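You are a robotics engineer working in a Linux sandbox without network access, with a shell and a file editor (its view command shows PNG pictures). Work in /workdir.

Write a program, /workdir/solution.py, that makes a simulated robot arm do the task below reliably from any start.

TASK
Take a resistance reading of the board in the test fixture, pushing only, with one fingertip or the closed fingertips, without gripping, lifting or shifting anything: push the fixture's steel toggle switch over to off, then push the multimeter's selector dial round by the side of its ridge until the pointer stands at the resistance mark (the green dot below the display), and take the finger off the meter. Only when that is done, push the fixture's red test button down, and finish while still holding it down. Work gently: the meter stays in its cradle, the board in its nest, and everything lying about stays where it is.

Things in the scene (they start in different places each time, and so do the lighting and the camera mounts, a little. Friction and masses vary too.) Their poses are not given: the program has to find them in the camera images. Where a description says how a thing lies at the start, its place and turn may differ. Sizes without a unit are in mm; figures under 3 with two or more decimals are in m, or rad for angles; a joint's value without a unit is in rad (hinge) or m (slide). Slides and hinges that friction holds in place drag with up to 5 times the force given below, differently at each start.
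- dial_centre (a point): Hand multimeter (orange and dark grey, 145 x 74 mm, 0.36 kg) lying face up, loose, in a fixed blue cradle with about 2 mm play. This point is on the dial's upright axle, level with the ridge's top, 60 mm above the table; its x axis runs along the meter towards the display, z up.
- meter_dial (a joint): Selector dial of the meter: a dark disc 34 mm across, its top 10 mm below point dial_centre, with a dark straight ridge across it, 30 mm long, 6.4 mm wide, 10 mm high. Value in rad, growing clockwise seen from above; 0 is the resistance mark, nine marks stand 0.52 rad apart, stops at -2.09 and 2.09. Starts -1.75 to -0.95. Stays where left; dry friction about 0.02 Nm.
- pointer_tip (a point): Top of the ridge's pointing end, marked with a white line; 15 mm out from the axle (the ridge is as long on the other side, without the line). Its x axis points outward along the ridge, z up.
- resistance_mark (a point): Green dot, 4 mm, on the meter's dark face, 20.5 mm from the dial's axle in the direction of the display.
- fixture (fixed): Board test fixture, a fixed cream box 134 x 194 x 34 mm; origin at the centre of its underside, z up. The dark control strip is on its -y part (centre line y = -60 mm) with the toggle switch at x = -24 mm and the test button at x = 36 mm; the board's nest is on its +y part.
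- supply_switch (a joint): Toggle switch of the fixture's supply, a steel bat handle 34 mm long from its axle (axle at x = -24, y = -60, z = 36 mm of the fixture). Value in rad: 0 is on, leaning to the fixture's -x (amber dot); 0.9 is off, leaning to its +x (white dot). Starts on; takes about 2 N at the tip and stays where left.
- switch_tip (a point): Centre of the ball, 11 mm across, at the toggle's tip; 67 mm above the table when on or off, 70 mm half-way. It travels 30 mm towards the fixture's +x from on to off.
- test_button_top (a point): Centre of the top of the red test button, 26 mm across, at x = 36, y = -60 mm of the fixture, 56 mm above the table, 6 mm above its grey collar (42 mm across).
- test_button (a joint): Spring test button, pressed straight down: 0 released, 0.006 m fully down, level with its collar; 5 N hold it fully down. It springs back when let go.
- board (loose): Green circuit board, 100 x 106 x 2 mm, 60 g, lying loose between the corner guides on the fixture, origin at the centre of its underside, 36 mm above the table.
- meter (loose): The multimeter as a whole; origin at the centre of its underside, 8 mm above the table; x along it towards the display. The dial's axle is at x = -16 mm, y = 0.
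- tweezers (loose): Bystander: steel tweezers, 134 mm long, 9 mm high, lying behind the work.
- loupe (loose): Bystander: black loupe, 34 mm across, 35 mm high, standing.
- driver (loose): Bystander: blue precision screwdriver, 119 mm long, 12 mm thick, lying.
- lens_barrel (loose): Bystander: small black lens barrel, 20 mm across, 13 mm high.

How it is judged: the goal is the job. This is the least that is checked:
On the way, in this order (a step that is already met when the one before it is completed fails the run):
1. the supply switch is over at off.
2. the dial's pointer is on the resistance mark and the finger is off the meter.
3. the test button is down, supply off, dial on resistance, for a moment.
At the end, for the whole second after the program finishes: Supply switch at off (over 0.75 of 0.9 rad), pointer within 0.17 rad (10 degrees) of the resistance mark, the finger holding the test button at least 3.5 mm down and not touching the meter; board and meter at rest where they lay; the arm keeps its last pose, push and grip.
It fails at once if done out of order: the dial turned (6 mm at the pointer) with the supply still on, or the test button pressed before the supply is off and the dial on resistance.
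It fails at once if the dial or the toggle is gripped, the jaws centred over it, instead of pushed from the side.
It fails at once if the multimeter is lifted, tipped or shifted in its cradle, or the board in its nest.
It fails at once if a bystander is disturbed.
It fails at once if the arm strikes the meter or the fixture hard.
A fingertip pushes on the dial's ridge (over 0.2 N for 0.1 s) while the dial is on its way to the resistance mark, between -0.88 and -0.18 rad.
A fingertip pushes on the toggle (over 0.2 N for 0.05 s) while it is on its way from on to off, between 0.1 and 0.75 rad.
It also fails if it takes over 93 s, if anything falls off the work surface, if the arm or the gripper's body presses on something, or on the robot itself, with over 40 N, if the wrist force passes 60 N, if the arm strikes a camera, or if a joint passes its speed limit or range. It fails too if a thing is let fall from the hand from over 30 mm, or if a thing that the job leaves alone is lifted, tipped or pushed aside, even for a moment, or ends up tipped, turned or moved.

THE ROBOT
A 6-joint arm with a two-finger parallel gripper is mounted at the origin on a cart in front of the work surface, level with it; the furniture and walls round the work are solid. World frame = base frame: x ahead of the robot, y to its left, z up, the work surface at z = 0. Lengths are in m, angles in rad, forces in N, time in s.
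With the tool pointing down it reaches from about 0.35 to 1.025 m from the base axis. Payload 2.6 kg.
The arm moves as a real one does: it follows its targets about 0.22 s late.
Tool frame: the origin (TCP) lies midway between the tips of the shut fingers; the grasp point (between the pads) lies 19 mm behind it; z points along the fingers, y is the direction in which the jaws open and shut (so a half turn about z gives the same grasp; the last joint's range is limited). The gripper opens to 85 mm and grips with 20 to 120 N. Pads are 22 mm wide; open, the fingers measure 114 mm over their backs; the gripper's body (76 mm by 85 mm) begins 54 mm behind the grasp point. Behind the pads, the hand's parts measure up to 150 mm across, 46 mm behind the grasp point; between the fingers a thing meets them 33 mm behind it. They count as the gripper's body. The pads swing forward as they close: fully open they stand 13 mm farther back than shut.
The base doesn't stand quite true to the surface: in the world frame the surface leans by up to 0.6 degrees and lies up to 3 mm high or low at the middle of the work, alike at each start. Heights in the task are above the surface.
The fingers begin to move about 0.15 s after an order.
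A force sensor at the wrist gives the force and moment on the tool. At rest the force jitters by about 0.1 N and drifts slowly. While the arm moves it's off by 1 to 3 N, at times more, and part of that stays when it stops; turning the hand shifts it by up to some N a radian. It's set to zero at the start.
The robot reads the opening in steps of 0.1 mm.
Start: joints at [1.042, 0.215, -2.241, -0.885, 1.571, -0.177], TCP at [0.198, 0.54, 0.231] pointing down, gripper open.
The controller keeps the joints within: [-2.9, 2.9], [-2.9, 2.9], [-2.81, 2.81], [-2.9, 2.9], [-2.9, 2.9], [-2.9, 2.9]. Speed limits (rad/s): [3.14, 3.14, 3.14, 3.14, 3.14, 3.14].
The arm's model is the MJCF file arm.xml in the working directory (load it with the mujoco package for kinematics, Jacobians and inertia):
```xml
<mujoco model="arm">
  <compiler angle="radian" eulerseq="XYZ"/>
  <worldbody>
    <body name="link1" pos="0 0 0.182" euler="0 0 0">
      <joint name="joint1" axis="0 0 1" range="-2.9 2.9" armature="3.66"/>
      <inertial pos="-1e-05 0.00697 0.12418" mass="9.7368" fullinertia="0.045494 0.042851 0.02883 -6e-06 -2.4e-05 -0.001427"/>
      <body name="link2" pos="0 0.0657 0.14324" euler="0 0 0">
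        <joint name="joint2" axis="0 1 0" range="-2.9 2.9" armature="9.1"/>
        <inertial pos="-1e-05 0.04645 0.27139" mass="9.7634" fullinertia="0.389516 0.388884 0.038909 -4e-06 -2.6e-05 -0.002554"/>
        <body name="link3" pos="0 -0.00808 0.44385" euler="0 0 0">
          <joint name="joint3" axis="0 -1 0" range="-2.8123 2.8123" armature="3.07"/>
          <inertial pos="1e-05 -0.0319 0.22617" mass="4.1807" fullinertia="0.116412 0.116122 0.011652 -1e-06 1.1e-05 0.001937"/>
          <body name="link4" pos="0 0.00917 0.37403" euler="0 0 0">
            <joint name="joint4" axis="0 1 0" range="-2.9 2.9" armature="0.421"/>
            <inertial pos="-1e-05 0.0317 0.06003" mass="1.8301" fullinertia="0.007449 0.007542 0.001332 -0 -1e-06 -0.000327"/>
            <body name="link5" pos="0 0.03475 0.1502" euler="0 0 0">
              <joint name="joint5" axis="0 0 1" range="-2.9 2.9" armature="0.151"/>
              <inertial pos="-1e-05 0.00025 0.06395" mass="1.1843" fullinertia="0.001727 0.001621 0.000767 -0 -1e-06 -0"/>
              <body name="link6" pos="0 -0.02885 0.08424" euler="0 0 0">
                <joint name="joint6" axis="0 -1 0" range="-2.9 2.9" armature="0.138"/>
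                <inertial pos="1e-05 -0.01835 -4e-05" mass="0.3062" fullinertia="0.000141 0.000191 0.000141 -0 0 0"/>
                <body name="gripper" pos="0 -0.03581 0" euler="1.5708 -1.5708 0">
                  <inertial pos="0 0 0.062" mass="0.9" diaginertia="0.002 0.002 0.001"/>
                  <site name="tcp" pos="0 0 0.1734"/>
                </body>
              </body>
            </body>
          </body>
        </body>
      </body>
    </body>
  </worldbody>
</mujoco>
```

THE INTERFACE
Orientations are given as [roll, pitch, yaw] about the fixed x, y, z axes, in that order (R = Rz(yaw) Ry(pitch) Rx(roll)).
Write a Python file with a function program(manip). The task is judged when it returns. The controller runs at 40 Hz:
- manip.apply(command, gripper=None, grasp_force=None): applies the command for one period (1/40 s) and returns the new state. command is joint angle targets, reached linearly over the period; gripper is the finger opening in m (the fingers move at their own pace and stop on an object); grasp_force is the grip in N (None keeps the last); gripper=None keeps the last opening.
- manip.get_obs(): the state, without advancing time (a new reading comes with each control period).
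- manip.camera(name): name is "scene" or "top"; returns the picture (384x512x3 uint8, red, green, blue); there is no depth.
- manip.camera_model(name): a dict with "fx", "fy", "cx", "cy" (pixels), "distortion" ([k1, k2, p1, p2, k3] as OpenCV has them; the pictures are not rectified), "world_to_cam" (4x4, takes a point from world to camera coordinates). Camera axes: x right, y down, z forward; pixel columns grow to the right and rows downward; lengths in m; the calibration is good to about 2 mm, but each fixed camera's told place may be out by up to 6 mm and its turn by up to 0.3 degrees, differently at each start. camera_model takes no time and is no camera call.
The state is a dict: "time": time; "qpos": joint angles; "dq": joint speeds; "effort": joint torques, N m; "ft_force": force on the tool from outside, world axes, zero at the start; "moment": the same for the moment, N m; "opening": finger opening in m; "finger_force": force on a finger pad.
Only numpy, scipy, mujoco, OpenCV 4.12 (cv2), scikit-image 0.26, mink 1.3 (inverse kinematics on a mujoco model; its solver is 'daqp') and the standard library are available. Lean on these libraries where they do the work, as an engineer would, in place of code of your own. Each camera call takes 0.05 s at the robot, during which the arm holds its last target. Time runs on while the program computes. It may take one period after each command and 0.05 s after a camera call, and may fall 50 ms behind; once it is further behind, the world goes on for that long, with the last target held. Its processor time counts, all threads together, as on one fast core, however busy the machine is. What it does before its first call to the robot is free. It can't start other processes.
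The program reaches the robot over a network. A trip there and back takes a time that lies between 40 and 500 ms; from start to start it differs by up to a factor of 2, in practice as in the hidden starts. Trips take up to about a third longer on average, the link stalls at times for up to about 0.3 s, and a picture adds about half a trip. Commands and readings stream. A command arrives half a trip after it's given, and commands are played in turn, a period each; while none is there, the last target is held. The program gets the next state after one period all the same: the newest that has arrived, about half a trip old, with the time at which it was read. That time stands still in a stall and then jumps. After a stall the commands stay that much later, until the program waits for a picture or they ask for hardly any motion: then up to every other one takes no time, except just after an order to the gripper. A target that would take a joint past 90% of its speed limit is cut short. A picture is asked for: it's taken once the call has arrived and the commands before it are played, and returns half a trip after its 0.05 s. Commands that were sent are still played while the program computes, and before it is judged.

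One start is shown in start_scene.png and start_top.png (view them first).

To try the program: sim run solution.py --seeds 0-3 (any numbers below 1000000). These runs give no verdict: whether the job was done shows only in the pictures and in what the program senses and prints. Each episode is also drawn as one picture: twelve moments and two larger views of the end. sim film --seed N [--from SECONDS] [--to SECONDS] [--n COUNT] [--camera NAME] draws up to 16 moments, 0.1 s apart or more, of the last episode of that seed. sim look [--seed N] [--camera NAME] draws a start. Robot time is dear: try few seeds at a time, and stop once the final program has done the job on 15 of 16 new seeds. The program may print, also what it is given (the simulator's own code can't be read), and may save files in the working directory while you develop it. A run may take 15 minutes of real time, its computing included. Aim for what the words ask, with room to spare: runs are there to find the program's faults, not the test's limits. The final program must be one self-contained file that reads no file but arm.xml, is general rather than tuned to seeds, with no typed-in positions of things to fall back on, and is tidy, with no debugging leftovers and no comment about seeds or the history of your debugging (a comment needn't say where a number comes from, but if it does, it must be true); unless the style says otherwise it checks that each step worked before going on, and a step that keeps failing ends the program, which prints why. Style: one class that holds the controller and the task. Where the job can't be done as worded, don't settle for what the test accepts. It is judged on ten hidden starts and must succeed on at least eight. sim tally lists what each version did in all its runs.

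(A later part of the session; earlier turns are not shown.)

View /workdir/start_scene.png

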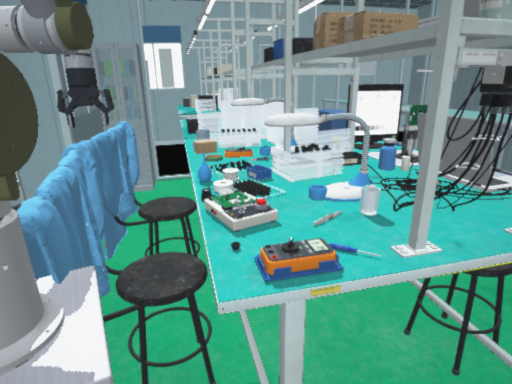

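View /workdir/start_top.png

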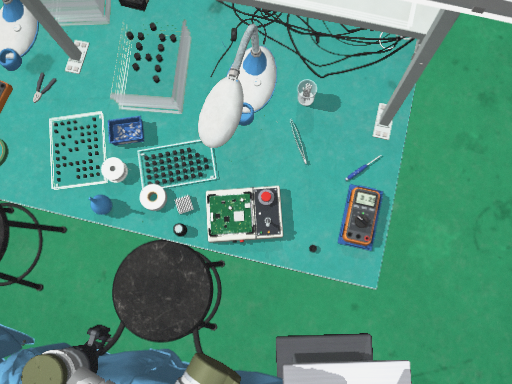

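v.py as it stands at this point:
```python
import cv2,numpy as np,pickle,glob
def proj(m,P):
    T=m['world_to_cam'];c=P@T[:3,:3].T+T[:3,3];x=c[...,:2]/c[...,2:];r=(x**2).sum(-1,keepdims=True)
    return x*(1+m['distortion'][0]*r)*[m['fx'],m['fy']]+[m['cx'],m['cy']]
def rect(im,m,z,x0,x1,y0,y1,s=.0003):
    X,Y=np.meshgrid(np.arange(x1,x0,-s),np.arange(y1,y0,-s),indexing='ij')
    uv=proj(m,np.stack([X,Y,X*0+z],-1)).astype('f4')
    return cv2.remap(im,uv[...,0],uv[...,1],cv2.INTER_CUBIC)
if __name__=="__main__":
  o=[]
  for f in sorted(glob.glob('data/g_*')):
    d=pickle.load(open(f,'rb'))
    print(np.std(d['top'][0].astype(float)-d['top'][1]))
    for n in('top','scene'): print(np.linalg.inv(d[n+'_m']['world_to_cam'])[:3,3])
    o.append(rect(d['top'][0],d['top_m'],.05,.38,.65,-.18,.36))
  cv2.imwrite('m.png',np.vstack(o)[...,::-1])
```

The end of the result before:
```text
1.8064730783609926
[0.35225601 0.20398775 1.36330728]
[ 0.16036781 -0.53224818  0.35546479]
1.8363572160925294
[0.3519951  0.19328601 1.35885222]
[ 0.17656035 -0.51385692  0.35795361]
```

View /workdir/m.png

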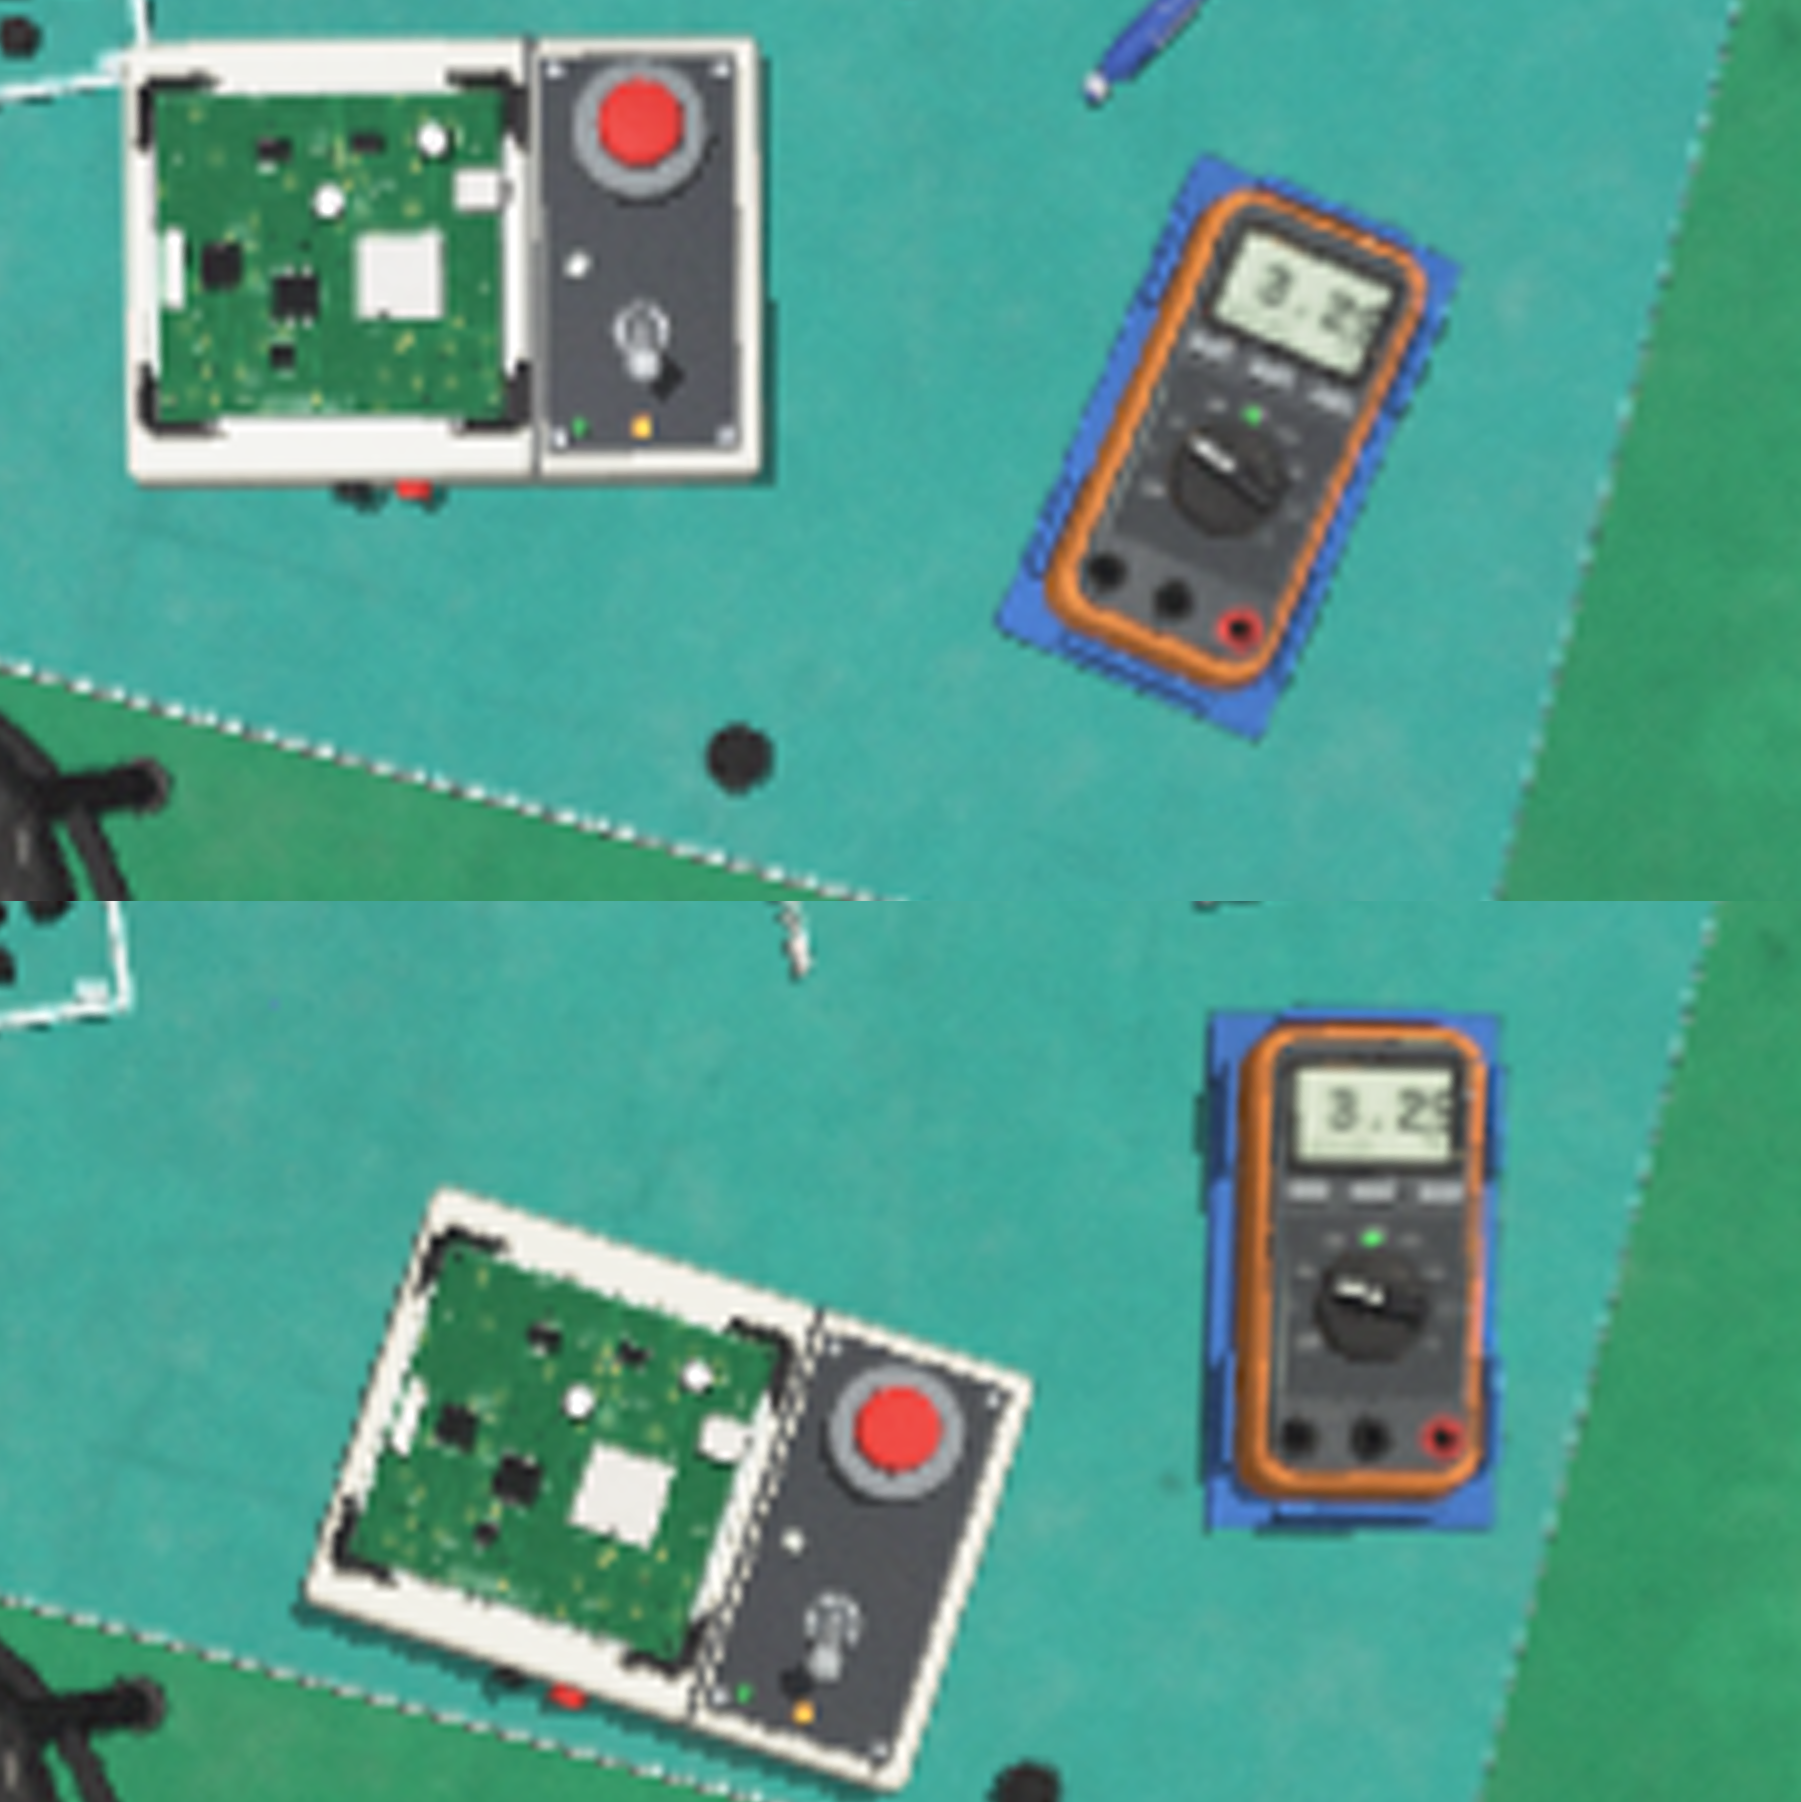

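```bash
cd /workdir; cat > base.py <<'E'
import numpy as np, mujoco, mink, pickle, cv2
from scipy.spatial.transform import Rotation as Rot, Slerp
def down(yaw,tilt=0,tdir=0):
    R=Rot.from_euler('xyz',[np.pi,0,yaw])
    return (Rot.from_rotvec(tilt*np.array([np.sin(tdir),-np.cos(tdir),0]))*R).as_matrix()
class A:
    def __init__(s,manip):
        s.m=mujoco.MjModel.from_xml_path('arm.xml'); s.c=mink.Configuration(s.m); s.d=mujoco.MjData(s.m)
        s.t=mink.FrameTask('tcp','site',1,.3); s.r=manip; s.o=manip.get_obs(); s.q=s.o['qpos'].copy(); s.p,s.R=s.fk(s.q); s.log=[]; s.pics=[]; s.tag=''
    def fk(s,q):
        s.d.qpos[:]=q; mujoco.mj_kinematics(s.m,s.d); return s.d.site_xpos[0].copy(),s.d.site_xmat[0].reshape(3,3).copy()
    def go(s,p,R,**k):
        s.c.update(s.q); s.t.set_target(mink.SE3.from_rotation_and_translation(mink.SO3.from_matrix(R),p))
        for _ in range(3): s.c.integrate_inplace(mink.solve_ik(s.c,[s.t],1,'daqp',1e-8),1)
        s.q=s.c.q.copy(); s.p,s.R=np.array(p),R; s.o=s.r.apply(s.q,**k)
        s.log.append(dict(s.o,cmd=s.p.copy(),qc=s.q.copy(),tcp=s.fk(s.o['qpos'])[0],tag=s.tag))
    def move(s,p,R=None,v=.25):
        p=np.array(p,float);R=s.R if R is None else R;p0=s.p;sl=Slerp([0,1],Rot.from_matrix([s.R,R]))
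        T=max(.4,1.5*np.linalg.norm(p-p0)/v,1.5*Rot.from_matrix(R@s.R.T).magnitude()/1.2);n=int(T*40)
        for i in range(1,n+1):
            u=i/n;u=u*u*(3-2*u); s.go(p0+(p-p0)*u,sl(u).as_matrix())
    def wait(s,t):
        for _ in range(int(t*40)): s.go(s.p,s.R)
    def snap(s,tag):
        s.wait(.7); a=s.r.camera('top');b=s.r.camera('scene'); s.wait(.1); s.pics.append((tag,a,b,s.o,s.fk(s.o['qpos'])))
    def probe(s,d,dist,v=.003,F=2):
        s.wait(.9); f0=np.mean([l['ft_force'] for l in s.log[-8:]],0);d=np.array(d,float)
        for i in range(int(dist/v*40)):
            s.go(s.p+d*v/40,s.R)
            if -(s.o['ft_force']-f0)@d>F: break
        s.wait(.8); print(s.tag,s.p,s.log[-1]['tcp'],s.o['ft_force']-f0)
E
cp base.py ex1.py; cat >> ex1.py <<'E'
def program(manip):
    a=A(manip); a.go(a.p,a.R,gripper=0.,grasp_force=60); print(a.p,Rot.from_matrix(a.R).as_euler('xyz'))
    a.snap('start')
    a.move([.42,.2,.23],down(-np.pi/2+np.pi*0) if 0 else a.R)
    y0=Rot.from_matrix(a.R).as_euler('xyz')[2]
    Y=np.round(y0/(np.pi/2))*np.pi/2
    a.move([.5,.05,.12],down(Y)); a.snap('vert'); print(a.q)
    a.move([.55,.05,.10],down(Y,.7,0)); a.snap('tiltx');print(a.q)
    a.move([.55,.05,.10],down(Y,.7,np.pi/2)); a.snap('tilty');print(a.q)
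    a.move([.5,.05,.2],down(Y))
    a.move([.24,-.38,.30],down(np.radians(61)+ (0 if abs(Y-1)<2 else np.pi*np.sign(Y)*(-1 if Y>0 else 1)*0)) if 0 else down(Y-np.radians(29))); a.snap('near1');print(a.q)
    a.move(a.p,down(Y-np.radians(119))); a.snap('near2');print(a.q)
    a.move([.5,.05,.2],down(Y))
    a.move([.563,.152,.2]); a.move([.5635+0*0,.152,.2])
    pickle.dump((a.log,a.pics,{n:manip.camera_model(n) for n in('top','scene')}),open('data/ex1.pkl','wb'))
E
python - <<'E'
from base import *
m=mujoco.MjModel.from_xml_path('arm.xml');d=mujoco.MjData(m);d.qpos[:]=[1.042, 0.215, -2.241, -0.885, 1.571, -0.177];mujoco.mj_kinematics(m,d)
print(Rot.from_matrix(d.site_xmat[0].reshape(3,3)).as_euler('xyz'));print(d.xpos)
E
```

```text
[-3.14135263e+00  1.64629739e-04  1.21899633e+00]
[[ 0.          0.          0.        ]
 [ 0.          0.          0.182     ]
 [-0.05672636  0.03314528  0.32524   ]
 [-0.00197724  0.11082941  0.75887097]
 [ 0.10957473  0.31992118  0.46935531]
 [ 0.15534612  0.46713728  0.46932472]
 [ 0.19783669  0.53986925  0.44045756]
 [ 0.19782672  0.53986663  0.40464757]]
```

```bash
cd /workdir; cp base.py ex1.py; cat >> ex1.py <<'E'
def program(manip):
    a=A(manip); a.go(a.p,a.R,gripper=0.,grasp_force=60)
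    a.snap('start')
    a.move([.42,.2,.23],down(0))
    a.move([.5,.05,.12],down(0)); a.snap('vert'); print(a.q)
    a.move([.56,.06,.10],down(0,.7,0)); a.snap('tiltx');print(a.q)
    a.move([.56,.06,.10],down(0,.7,np.pi/2)); a.snap('tilty');print(a.q)
    a.move([.5,.05,.2],down(0))
    a.move([.24,-.38,.27],down(np.radians(-29))); a.snap('near1');print(a.q)
    a.move(a.p,down(np.radians(-119))); a.snap('near2');print(a.q)
    a.move([.5,.05,.2],down(0))
    a.move([.575,.095,.05]); a.move([.575,.095,.012],v=.05); a.tag='z'; a.probe([0,0,-1],.02); a.tag=''
    a.move([.575,.105,.026],v=.05); a.tag='yface'; a.probe([0,1,0],.035); a.tag=''
    a.move([.575,.1,.026],v=.05); a.move(a.p,down(np.pi/2)); a.move([.575,a.p[1]+.005,.026]); a.tag='xface'; a.probe([0,1,0],.035); a.tag=''
    a.move([.575,.1,.026],v=.05); a.move([.575,.1,.15]);a.move([.5,-.15,.15]); a.snap('look')
    pickle.dump((a.log,a.pics,{n:manip.camera_model(n) for n in('top','scene')}),open('data/ex1.pkl','wb'))
E
sim run ex1.py --seeds 0; ls pics
```

```text
seed 0: ran (55.33 s, 0.07 s of it while the program computed)
  peaks (forces smoothed over 0.04 s; joint_speed as a share of its limit): {'wrist_N': 26.74, 'joint_speed': 0.84}
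  printed:
    [-0.10380413  0.44407538 -2.51741666 -1.3906961   1.57079267 -0.1038078 ]
    [-0.10312077  1.30663681 -2.43063664 -2.86385417  1.63715591 -0.07899086]
    [-0.34501936  0.54179322 -2.31741036 -1.01088617  2.22213378 -0.43927616]
    [-1.23537064 -0.15784176 -2.48068501 -0.75204937  1.57079359 -0.72922883]
    [-1.23537068 -0.15784392 -2.48068216 -0.75203918  1.57079388  0.84156745]
    z [ 0.575    0.095   -0.00345] [ 0.5751057   0.09506909 -0.00190042] [-14.93715489  -0.14153051  22.23427013]
    yface [0.575  0.1254 0.026 ] [0.57500266 0.12409543 0.02592281] [-1.57151753 -5.54183263  1.63609507]
    xface [0.575    0.120975 0.026   ] [0.57522519 0.11973946 0.02635231] [-0.97493467 -5.85209097  1.4995434 ]
seed 0 drawn, picture: /workdir/pics/film_3_0.png
1 run
film_3_0.png
```

```bash
cd /workdir; python - <<'E'
import pickle,numpy as np,cv2
from v import *
L,P,M=pickle.load(open('data/ex1.pkl','rb'))
rows=[]
for tag,a,b,o,(p,R) in P[1:]:
    r=[]
    for im,n in((a,'top'),(b,'scene')):
        uv=proj(M[n],p); h=40 if 'near' not in tag or n=='top' else 80
        c=cv2.getRectSubPix(im,(2*h+1,2*h+1),tuple(map(float,uv)));c=cv2.resize(c,(560,560),interpolation=cv2.INTER_CUBIC);cv2.circle(c,(280,280),2,(255,0,0),-1);r.append(c)
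    rows.append(np.vstack(r))
cv2.imwrite('m.png',np.vstack([np.hstack(rows[:3]),np.hstack(rows[3:])])[...,::-1])
try:
    import matplotlib; print('mpl')
except: print('no mpl')
for t in('z','yface'):
  l=[x for x in L if x['tag']==t]
  for x in l[::12][:4]+l[-70::3]: print(t,round(x['time'],2),(x['cmd']*1e3).round(2),(x['tcp']*1e3).round(2),x['ft_force'].round(2))
E
```

View /workdir/m.png

View /workdir/pics/film_3_0.png

```text
no mpl
z 23.52 [575.  95.  12.] [575.02  95.02  25.21] [ 2.1  -1.55 -0.16]
z 23.81 [575.  95.  12.] [574.9   95.04  14.64] [ 2.16 -1.64 -0.1 ]
z 24.06 [575.  95.  12.] [575.09  95.07  12.4 ] [ 1.98 -1.82 -0.43]
z 24.43 [575.    95.    11.92] [575.05  95.07  12.1 ] [ 2.25 -2.    0.12]
z 28.42 [575.    95.    -0.68] [575.    95.07   1.37] [ 1.68 -1.59  0.44]
z 28.69 [575.   95.   -0.9] [5.750e+02 9.507e+01 5.400e-01] [ 2.13 -1.68  0.09]
z 28.77 [575.    95.    -1.13] [5.750e+02 9.507e+01 3.200e-01] [ 2.11 -1.72  0.13]
z 28.85 [575.    95.    -1.35] [5.7499e+02 9.5070e+01 1.1000e-01] [ 2.21 -1.47 -0.04]
z 28.93 [575.    95.    -1.58] [ 5.7501e+02  9.5080e+01 -5.0000e-02] [ 2.06 -1.76  0.27]
z 28.99 [575.   95.   -1.8] [ 5.7501e+02  9.5070e+01 -2.2000e-01] [ 2.13 -1.83  0.27]
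z 29.07 [575.    95.    -2.03] [ 5.7501e+02  9.5080e+01 -4.6000e-01] [ 2.26 -1.9   0.1 ]
z 29.15 [575.    95.    -2.25] [575.01  95.07  -0.69] [ 2.08 -2.06  0.08]
z 29.23 [575.    95.    -2.48] [575.    95.08  -0.91] [ 1.65 -2.2  -0.12]
z 29.29 [575.   95.   -2.7] [575.    95.07  -1.11] [ 2.11 -2.14 -0.1 ]
z 29.37 [575.    95.    -2.93] [575.    95.08  -1.34] [ 2.   -1.89  0.23]
z 29.45 [575.    95.    -3.15] [575.    95.07  -1.58] [ 1.81 -1.74 -0.02]
z 29.52 [575.    95.    -3.38] [575.02  95.07  -1.78] [ 1.13 -1.72  1.35]
z 29.6 [575.    95.    -3.45] [575.04  95.07  -1.81] [-0.75 -2.1   4.28]
z 29.68 [575.    95.    -3.45] [575.05  95.07  -1.83] [-3.13 -2.13  7.61]
z 29.75 [575.    95.    -3.45] [575.06  95.07  -1.85] [-4.58 -1.66 10.43]
z 29.82 [575.    95.    -3.45] [575.07  95.07  -1.86] [-6.8  -1.6  13.64]
z 29.9 [575.    95.    -3.45] [575.08  95.07  -1.88] [-8.89 -1.71 16.17]
z 29.97 [575.    95.    -3.45] [575.09  95.07  -1.89] [-10.39  -1.74  18.92]
z 30.05 [575.    95.    -3.45] [575.1   95.07  -1.9 ] [-11.77  -1.74  20.68]
z 30.12 [575.    95.    -3.45] [575.1   95.07  -1.9 ] [-12.27  -2.15  21.34]
z 30.15 [575.    95.    -3.45] [575.1   95.07  -1.9 ] [-12.68  -2.29  21.81]
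z 30.15 [575.    95.    -3.45] [575.1   95.07  -1.9 ] [-12.68  -2.29  21.81]
z 30.35 [575.    95.    -3.45] [575.11  95.07  -1.9 ] [-12.81  -2.04  21.97]
yface 31.3 [575. 105.  26.] [576.07 102.05  18.5 ] [ 1.92 -1.44  0.08]
yface 31.6 [575. 105.  26.] [575.32 104.44  25.5 ] [ 1.86 -2.    0.04]
yface 31.82 [575. 105.  26.] [574.98 104.58  25.77] [ 2.07 -1.87  0.26]
yface 32.2 [575.   105.08  26.  ] [574.99 104.94  25.96] [ 2.21 -1.92  0.14]
yface 38.05 [575.   122.63  26.  ] [575.15 121.76  26.34] [ 1.77 -2.07  0.08]
yface 38.12 [575.   122.85  26.  ] [575.17 121.99  26.35] [ 1.85 -2.4   0.19]
yface 38.2 [575.   123.08  26.  ] [575.21 122.21  26.4 ] [ 2.17 -2.32  0.39]
yface 38.27 [575.  123.3  26. ] [575.23 122.42  26.42] [ 2.41 -2.25 -0.12]
yface 38.35 [575.   123.53  26.  ] [575.27 122.67  26.46] [ 2.41 -2.01  0.22]
yface 38.42 [575.   123.75  26.  ] [575.29 122.87  26.49] [ 2.31 -2.16  0.44]
yface 38.5 [575.   123.98  26.  ] [575.12 123.11  26.3 ] [ 2.25 -2.02  0.12]
yface 38.58 [575.  124.2  26. ] [574.99 123.33  26.01] [ 2.23 -1.97  0.08]
yface 38.65 [575.   124.43  26.  ] [574.93 123.55  25.91] [ 2.08 -1.74 -0.3 ]
yface 38.73 [575.   124.65  26.  ] [574.97 123.78  25.94] [ 2.21 -1.69  0.04]
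yface 38.8 [575.   124.88  26.  ] [574.99 123.91  25.95] [ 2.07 -2.41 -0.18]
yface 38.88 [575.  125.1  26. ] [574.99 123.94  25.94] [ 1.9  -3.01  0.07]
yface 38.94 [575.   125.33  26.  ] [574.99 123.97  25.93] [ 2.21 -3.45  0.2 ]
yface 39.02 [575.  125.4  26. ] [575.   124.    25.93] [ 1.67 -4.47  0.82]
yface 39.09 [575.  125.4  26. ] [575.   124.02  25.93] [ 1.25 -5.    1.07]
yface 39.17 [575.  125.4  26. ] [575.   124.06  25.92] [ 0.99 -6.06  1.18]
yface 39.24 [575.  125.4  26. ] [575.   124.08  25.92] [ 0.85 -6.82  1.51]
yface 39.33 [575.  125.4  26. ] [575.   124.09  25.93] [ 0.68 -7.27  1.19]
yface 39.39 [575.  125.4  26. ] [575.   124.09  25.92] [ 0.62 -7.13  1.38]
yface 39.47 [575.  125.4  26. ] [575.   124.09  25.92] [ 0.79 -7.54  1.47]
yface 39.55 [575.  125.4  26. ] [575.   124.09  25.92] [ 0.69 -7.59  1.34]
yface 39.62 [575.  125.4  26. ] [575.   124.1   25.92] [ 0.81 -7.46  1.42]
yface 39.69 [575.  125.4  26. ] [575.   124.1   25.92] [ 0.71 -7.61  1.34]
yface 39.77 [575.  125.4  26. ] [575.   124.1   25.92] [ 0.63 -7.41  1.71]
```

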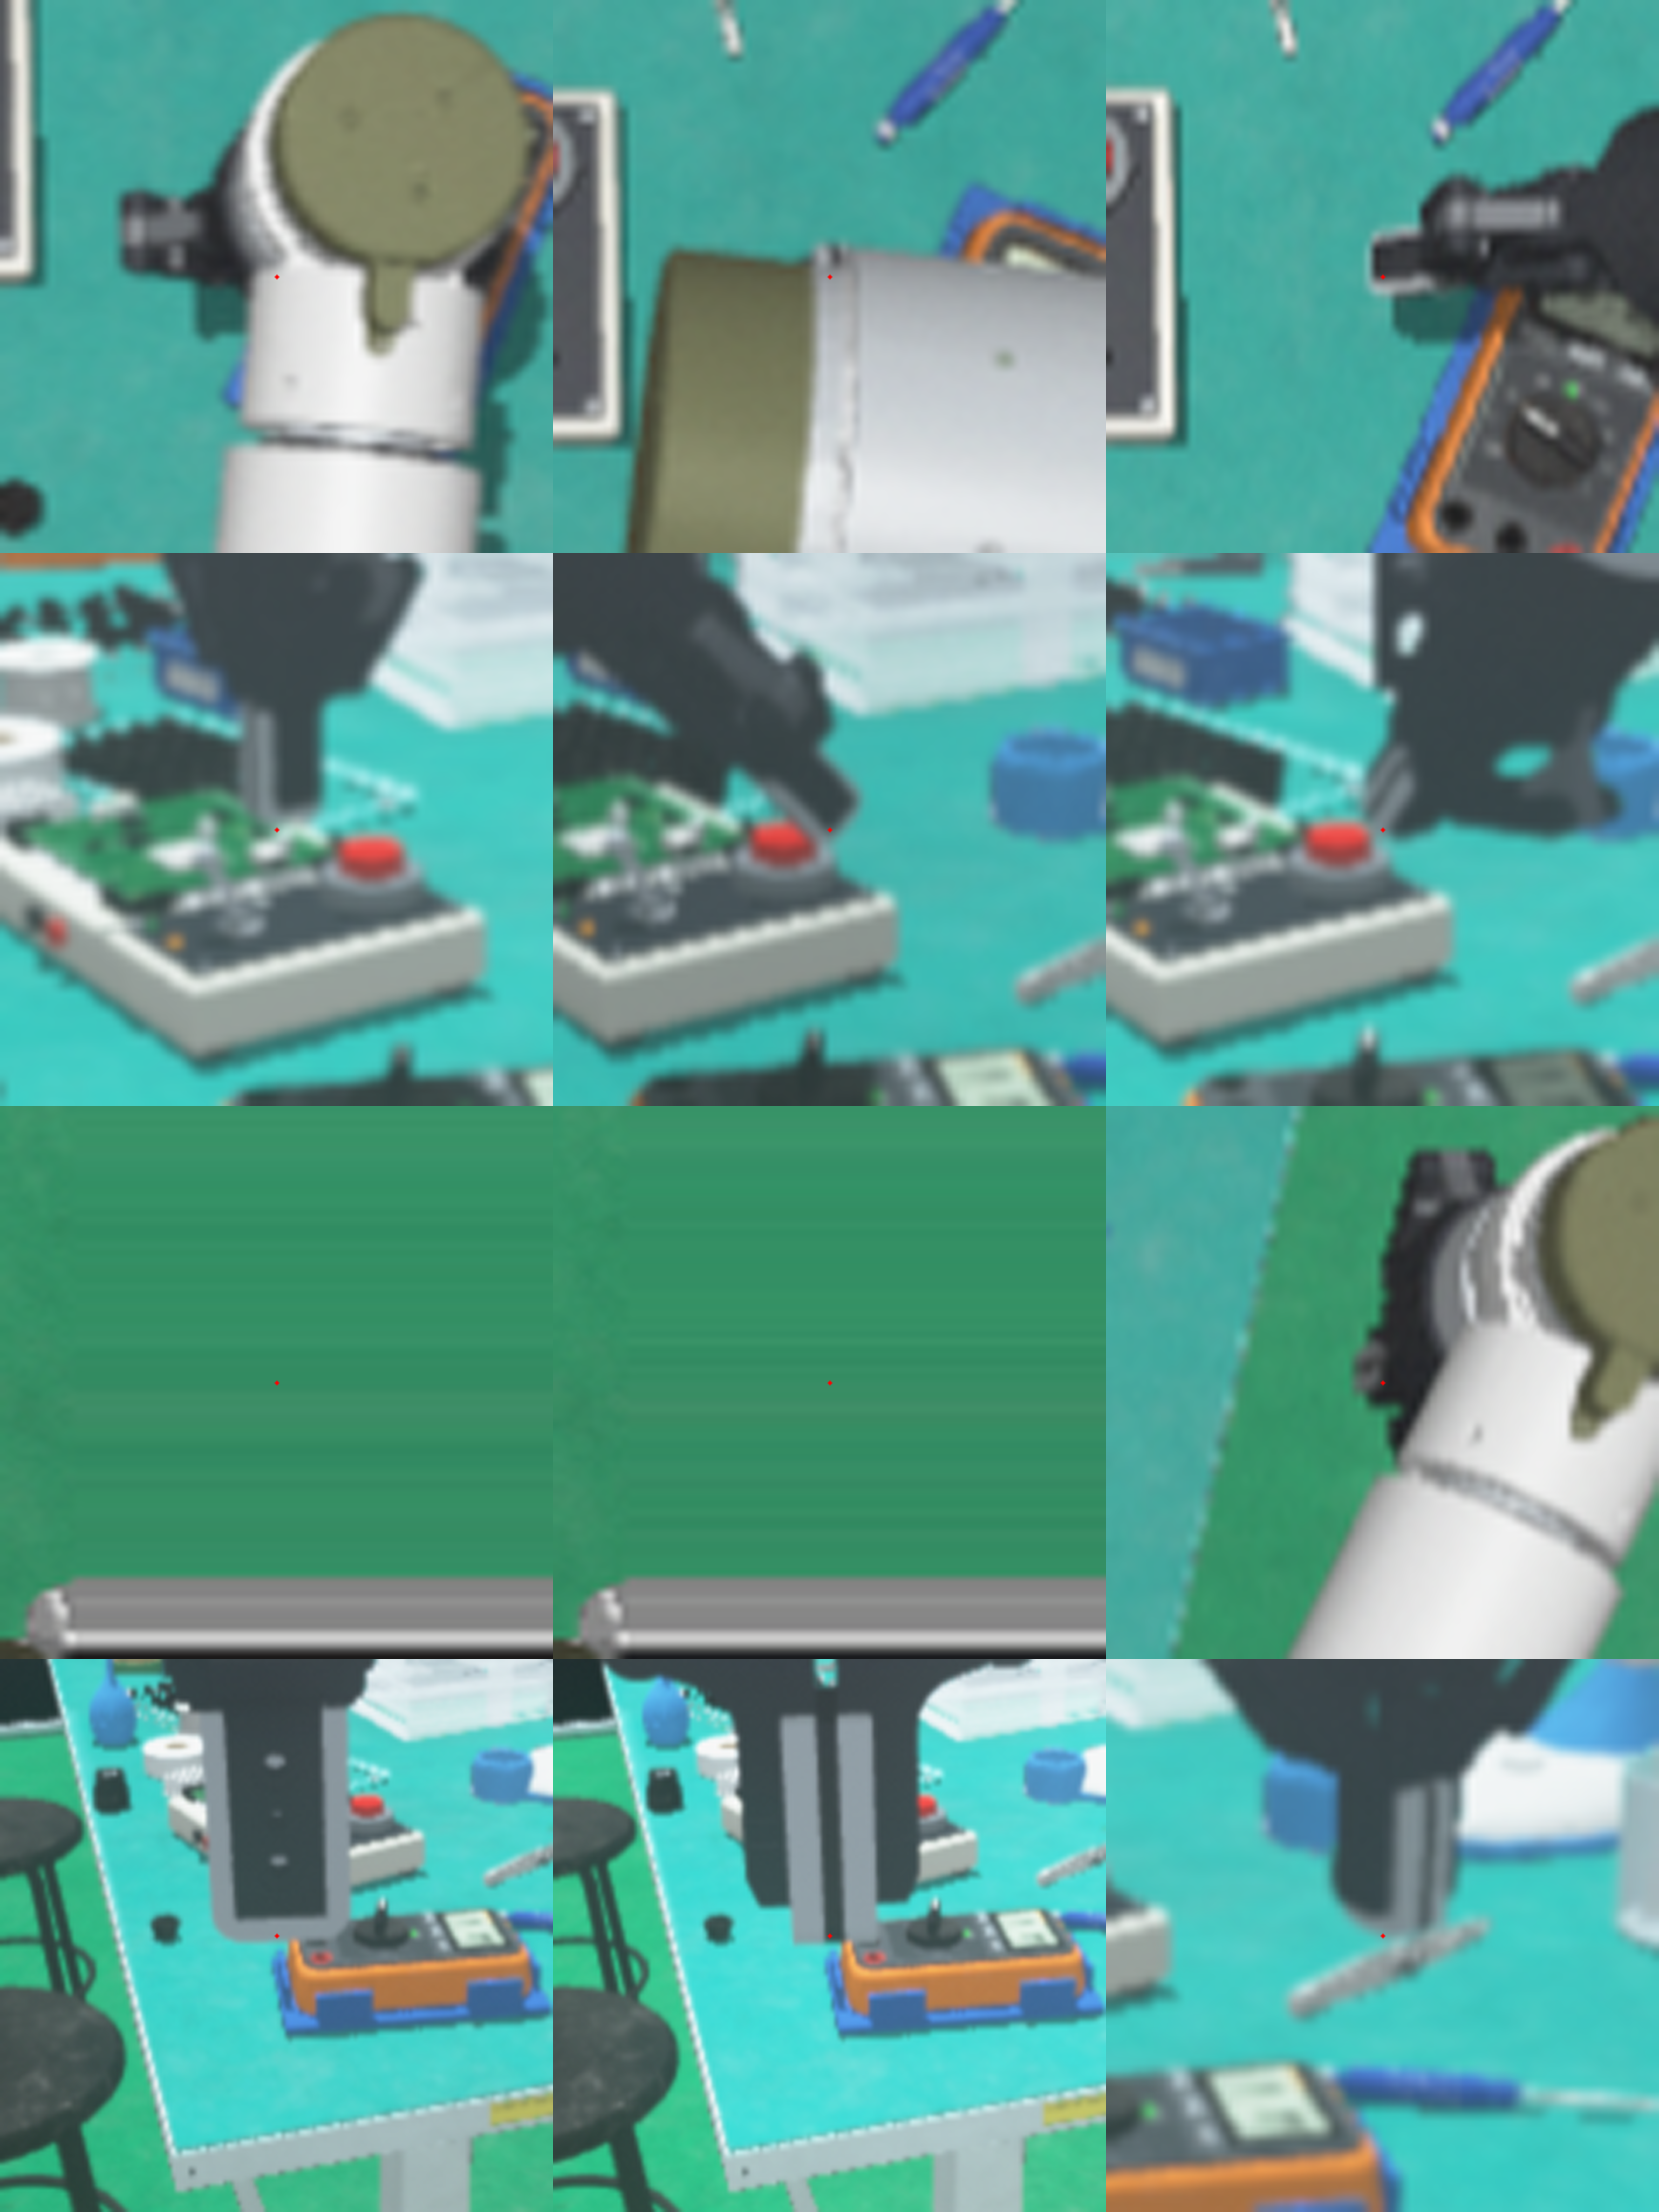

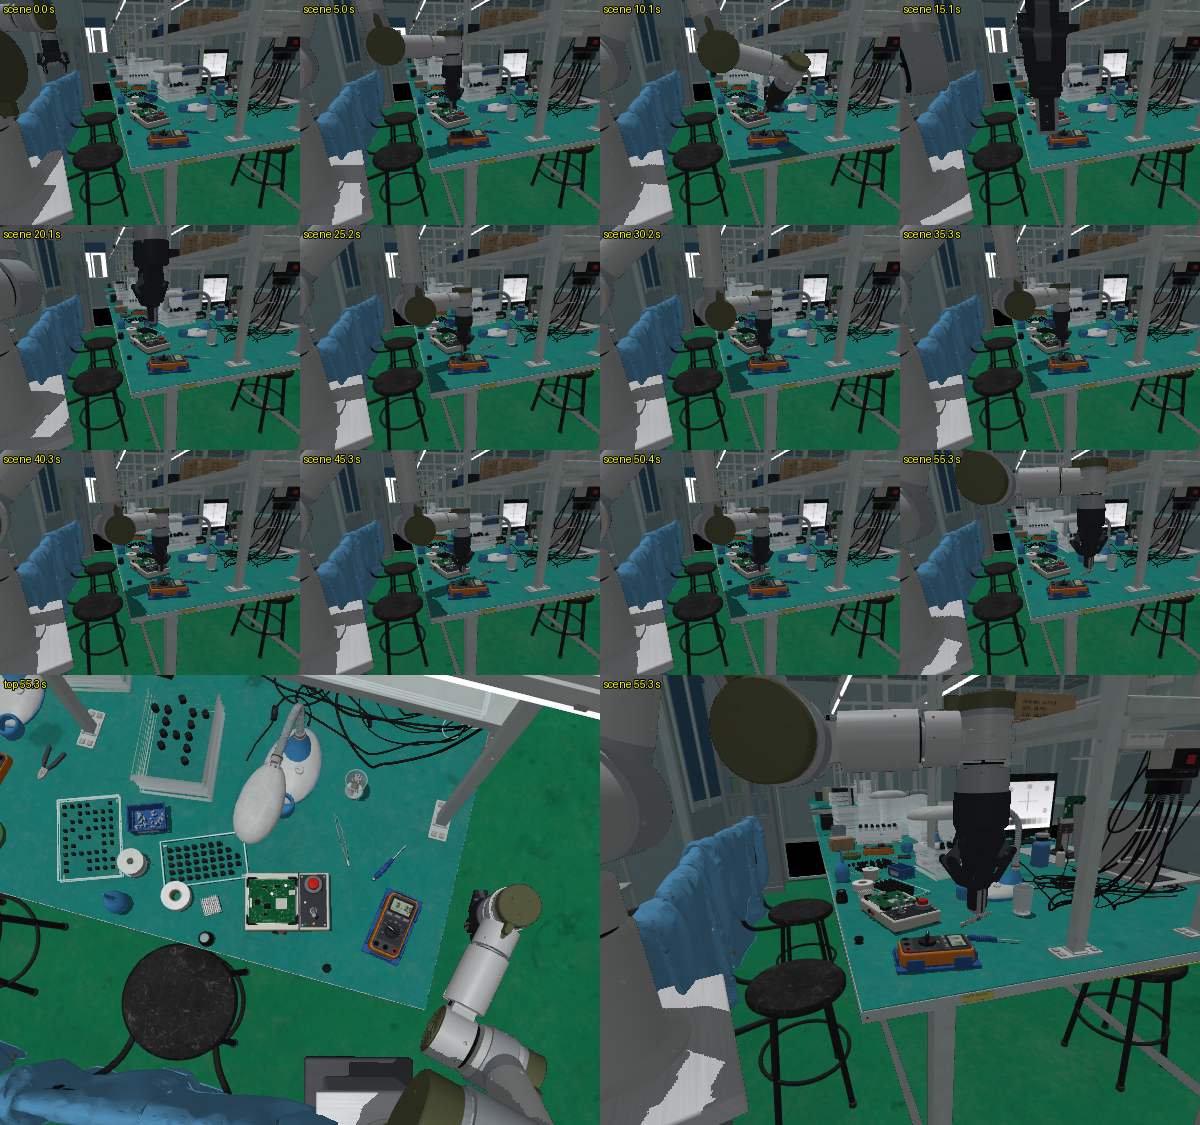

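```bash
cd /workdir; cat > avg.py <<'E'
import cv2,numpy as np,pickle,glob
from v import proj
G=[pickle.load(open(f,'rb')) for f in sorted(glob.glob('data/g_*'))]
S=[(g['top'][0],g['top_m']) for g in G]+[(cv2.imread(f'data/look_{s}_top.png')[...,::-1].copy(),G[0]['top_m']) for s in range(2,14)]
def view(im,m,pose,z,hx,hy,s):
    U,V=np.meshgrid(np.arange(-hx,hx+s/2,s),np.arange(-hy,hy+s/2,s))
    c,n=np.cos(pose[2]),np.sin(pose[2])
    uv=proj(m,np.stack([pose[0]+c*U-n*V,pose[1]+n*U+c*V,U*0+z],-1)).astype('f4')
    return cv2.remap(im.astype('f4'),uv[...,0],uv[...,1],cv2.INTER_CUBIC)
if __name__=="__main__":
  poses=[];Z=.046
  for im,m in S:
    v=view(im,m,(.55,0,0),Z,.2,.25,.001);r,g,b=cv2.split(v)
    k=((r>1.3*g)&(g>1.25*b)&(r>70)).astype('u1');k=cv2.morphologyEx(k,cv2.MORPH_CLOSE,np.ones((5,5)))
    c=max(cv2.findContours(k,0,1)[0],key=lambda c:cv2.contourArea(cv2.convexHull(c)));(x,y),(w,h),a=cv2.minAreaRect(c)
    if w<h:a+=90;w,h=h,w
    a=(a+90)%180-90;poses.append(np.array([.35+x/1e3,-.25+y/1e3,np.radians(a)]));print(w,h,a)
  s=.0005
  T=view(*S[1],poses[1],Z,.08,.045,s)
  mask=np.zeros(T.shape[:2],'u1');mask[90-56:90+57,160-128:160+129]=1;cv2.circle(mask,(128,90),30,0,-1)
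  for it in range(4):
    for i,(im,m) in enumerate(S):
      v=view(im,m,poses[i],Z,.08,.045,s);W=np.eye(2,3,dtype='f4')
      cc,W=cv2.findTransformECC(T[...,1].copy(),v[...,1].copy(),W,cv2.MOTION_EUCLIDEAN,(3,50,1e-6),mask,3)
      d=(W@[160,90,1]-[160,90])*s;c,n=np.cos(poses[i][2]),np.sin(poses[i][2]);poses[i]+=[c*d[0]-n*d[1],n*d[0]+c*d[1],np.arctan2(W[1,0],W[0,0])]
    T=np.mean([view(im,m,p,Z,.08,.045,s) for (im,m),p in zip(S,poses)],0)
  np.save('T.npy',T);print(np.round(poses,3))
  B=cv2.resize(np.clip(T*1.3,0,255).astype('u1'),None,fx=5,fy=5,interpolation=cv2.INTER_CUBIC)
  for x in range(-70,80,10): cv2.line(B,(802+x*10,0),(802+x*10,30),(255,255,0));cv2.putText(B,str(x),(805+x*10,45),0,.5,(255,255,0))
  for y in range(-40,50,10): cv2.line(B,(0,452+y*10),(30,452+y*10),(255,255,0));cv2.putText(B,str(y),(33,452+y*10),0,.5,(255,255,0))
  D=[np.clip(view(im,m,p+[-.016*np.cos(p[2]),-.016*np.sin(p[2]),0],Z,.0285,.0285,.00025)*1.5,0,255).astype('u1') for (im,m),p in zip(S,poses)]
  D=np.vstack([np.hstack(D[:7]),np.hstack(D[7:])])
  cv2.imwrite('m.png',np.vstack([B[:,:1600],D[:,:1600]])[...,::-1])
E
python avg.py
```

View /workdir/m.png

```text
143.4071044921875 71.79421997070312 -23.369110107421875
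142.16685485839844 73.38787841796875 -0.5208511352539062
141.0008544921875 70.82378387451172 -27.512001037597656
141.83412170410156 70.74665069580078 -3.48931884765625
142.552734375 73.68052673339844 8.130102157592773
139.41575622558594 71.71770477294922 17.386972427368164
140.724365234375 71.03936767578125 -13.86968994140625
143.79281616210938 73.19204711914062 -15.018363952636719
140.76963806152344 71.69979858398438 -16.990821838378906
139.93841552734375 71.83697509765625 16.699241638183594
140.13589477539062 71.29768371582031 8.45502758026123
143.15084838867188 72.11099243164062 -15.802513122558594
139.83677673339844 71.96370697021484 -6.8427734375
144.05882263183594 71.88235473632812 -28.072490692138672
[[ 0.521 -0.011 -0.399]
 [ 0.543 -0.049 -0.006]
 [ 0.482  0.011 -0.473]
 [ 0.598  0.033 -0.057]
 [ 0.549 -0.009  0.148]
 [ 0.508  0.02   0.303]
 [ 0.613 -0.057 -0.231]
 [ 0.519 -0.007 -0.259]
 [ 0.537 -0.038 -0.29 ]
 [ 0.511  0.037  0.297]
 [ 0.563  0.031  0.152]
 [ 0.492 -0.002 -0.27 ]
 [ 0.578 -0.032 -0.117]
 [ 0.519 -0.012 -0.479]]
```

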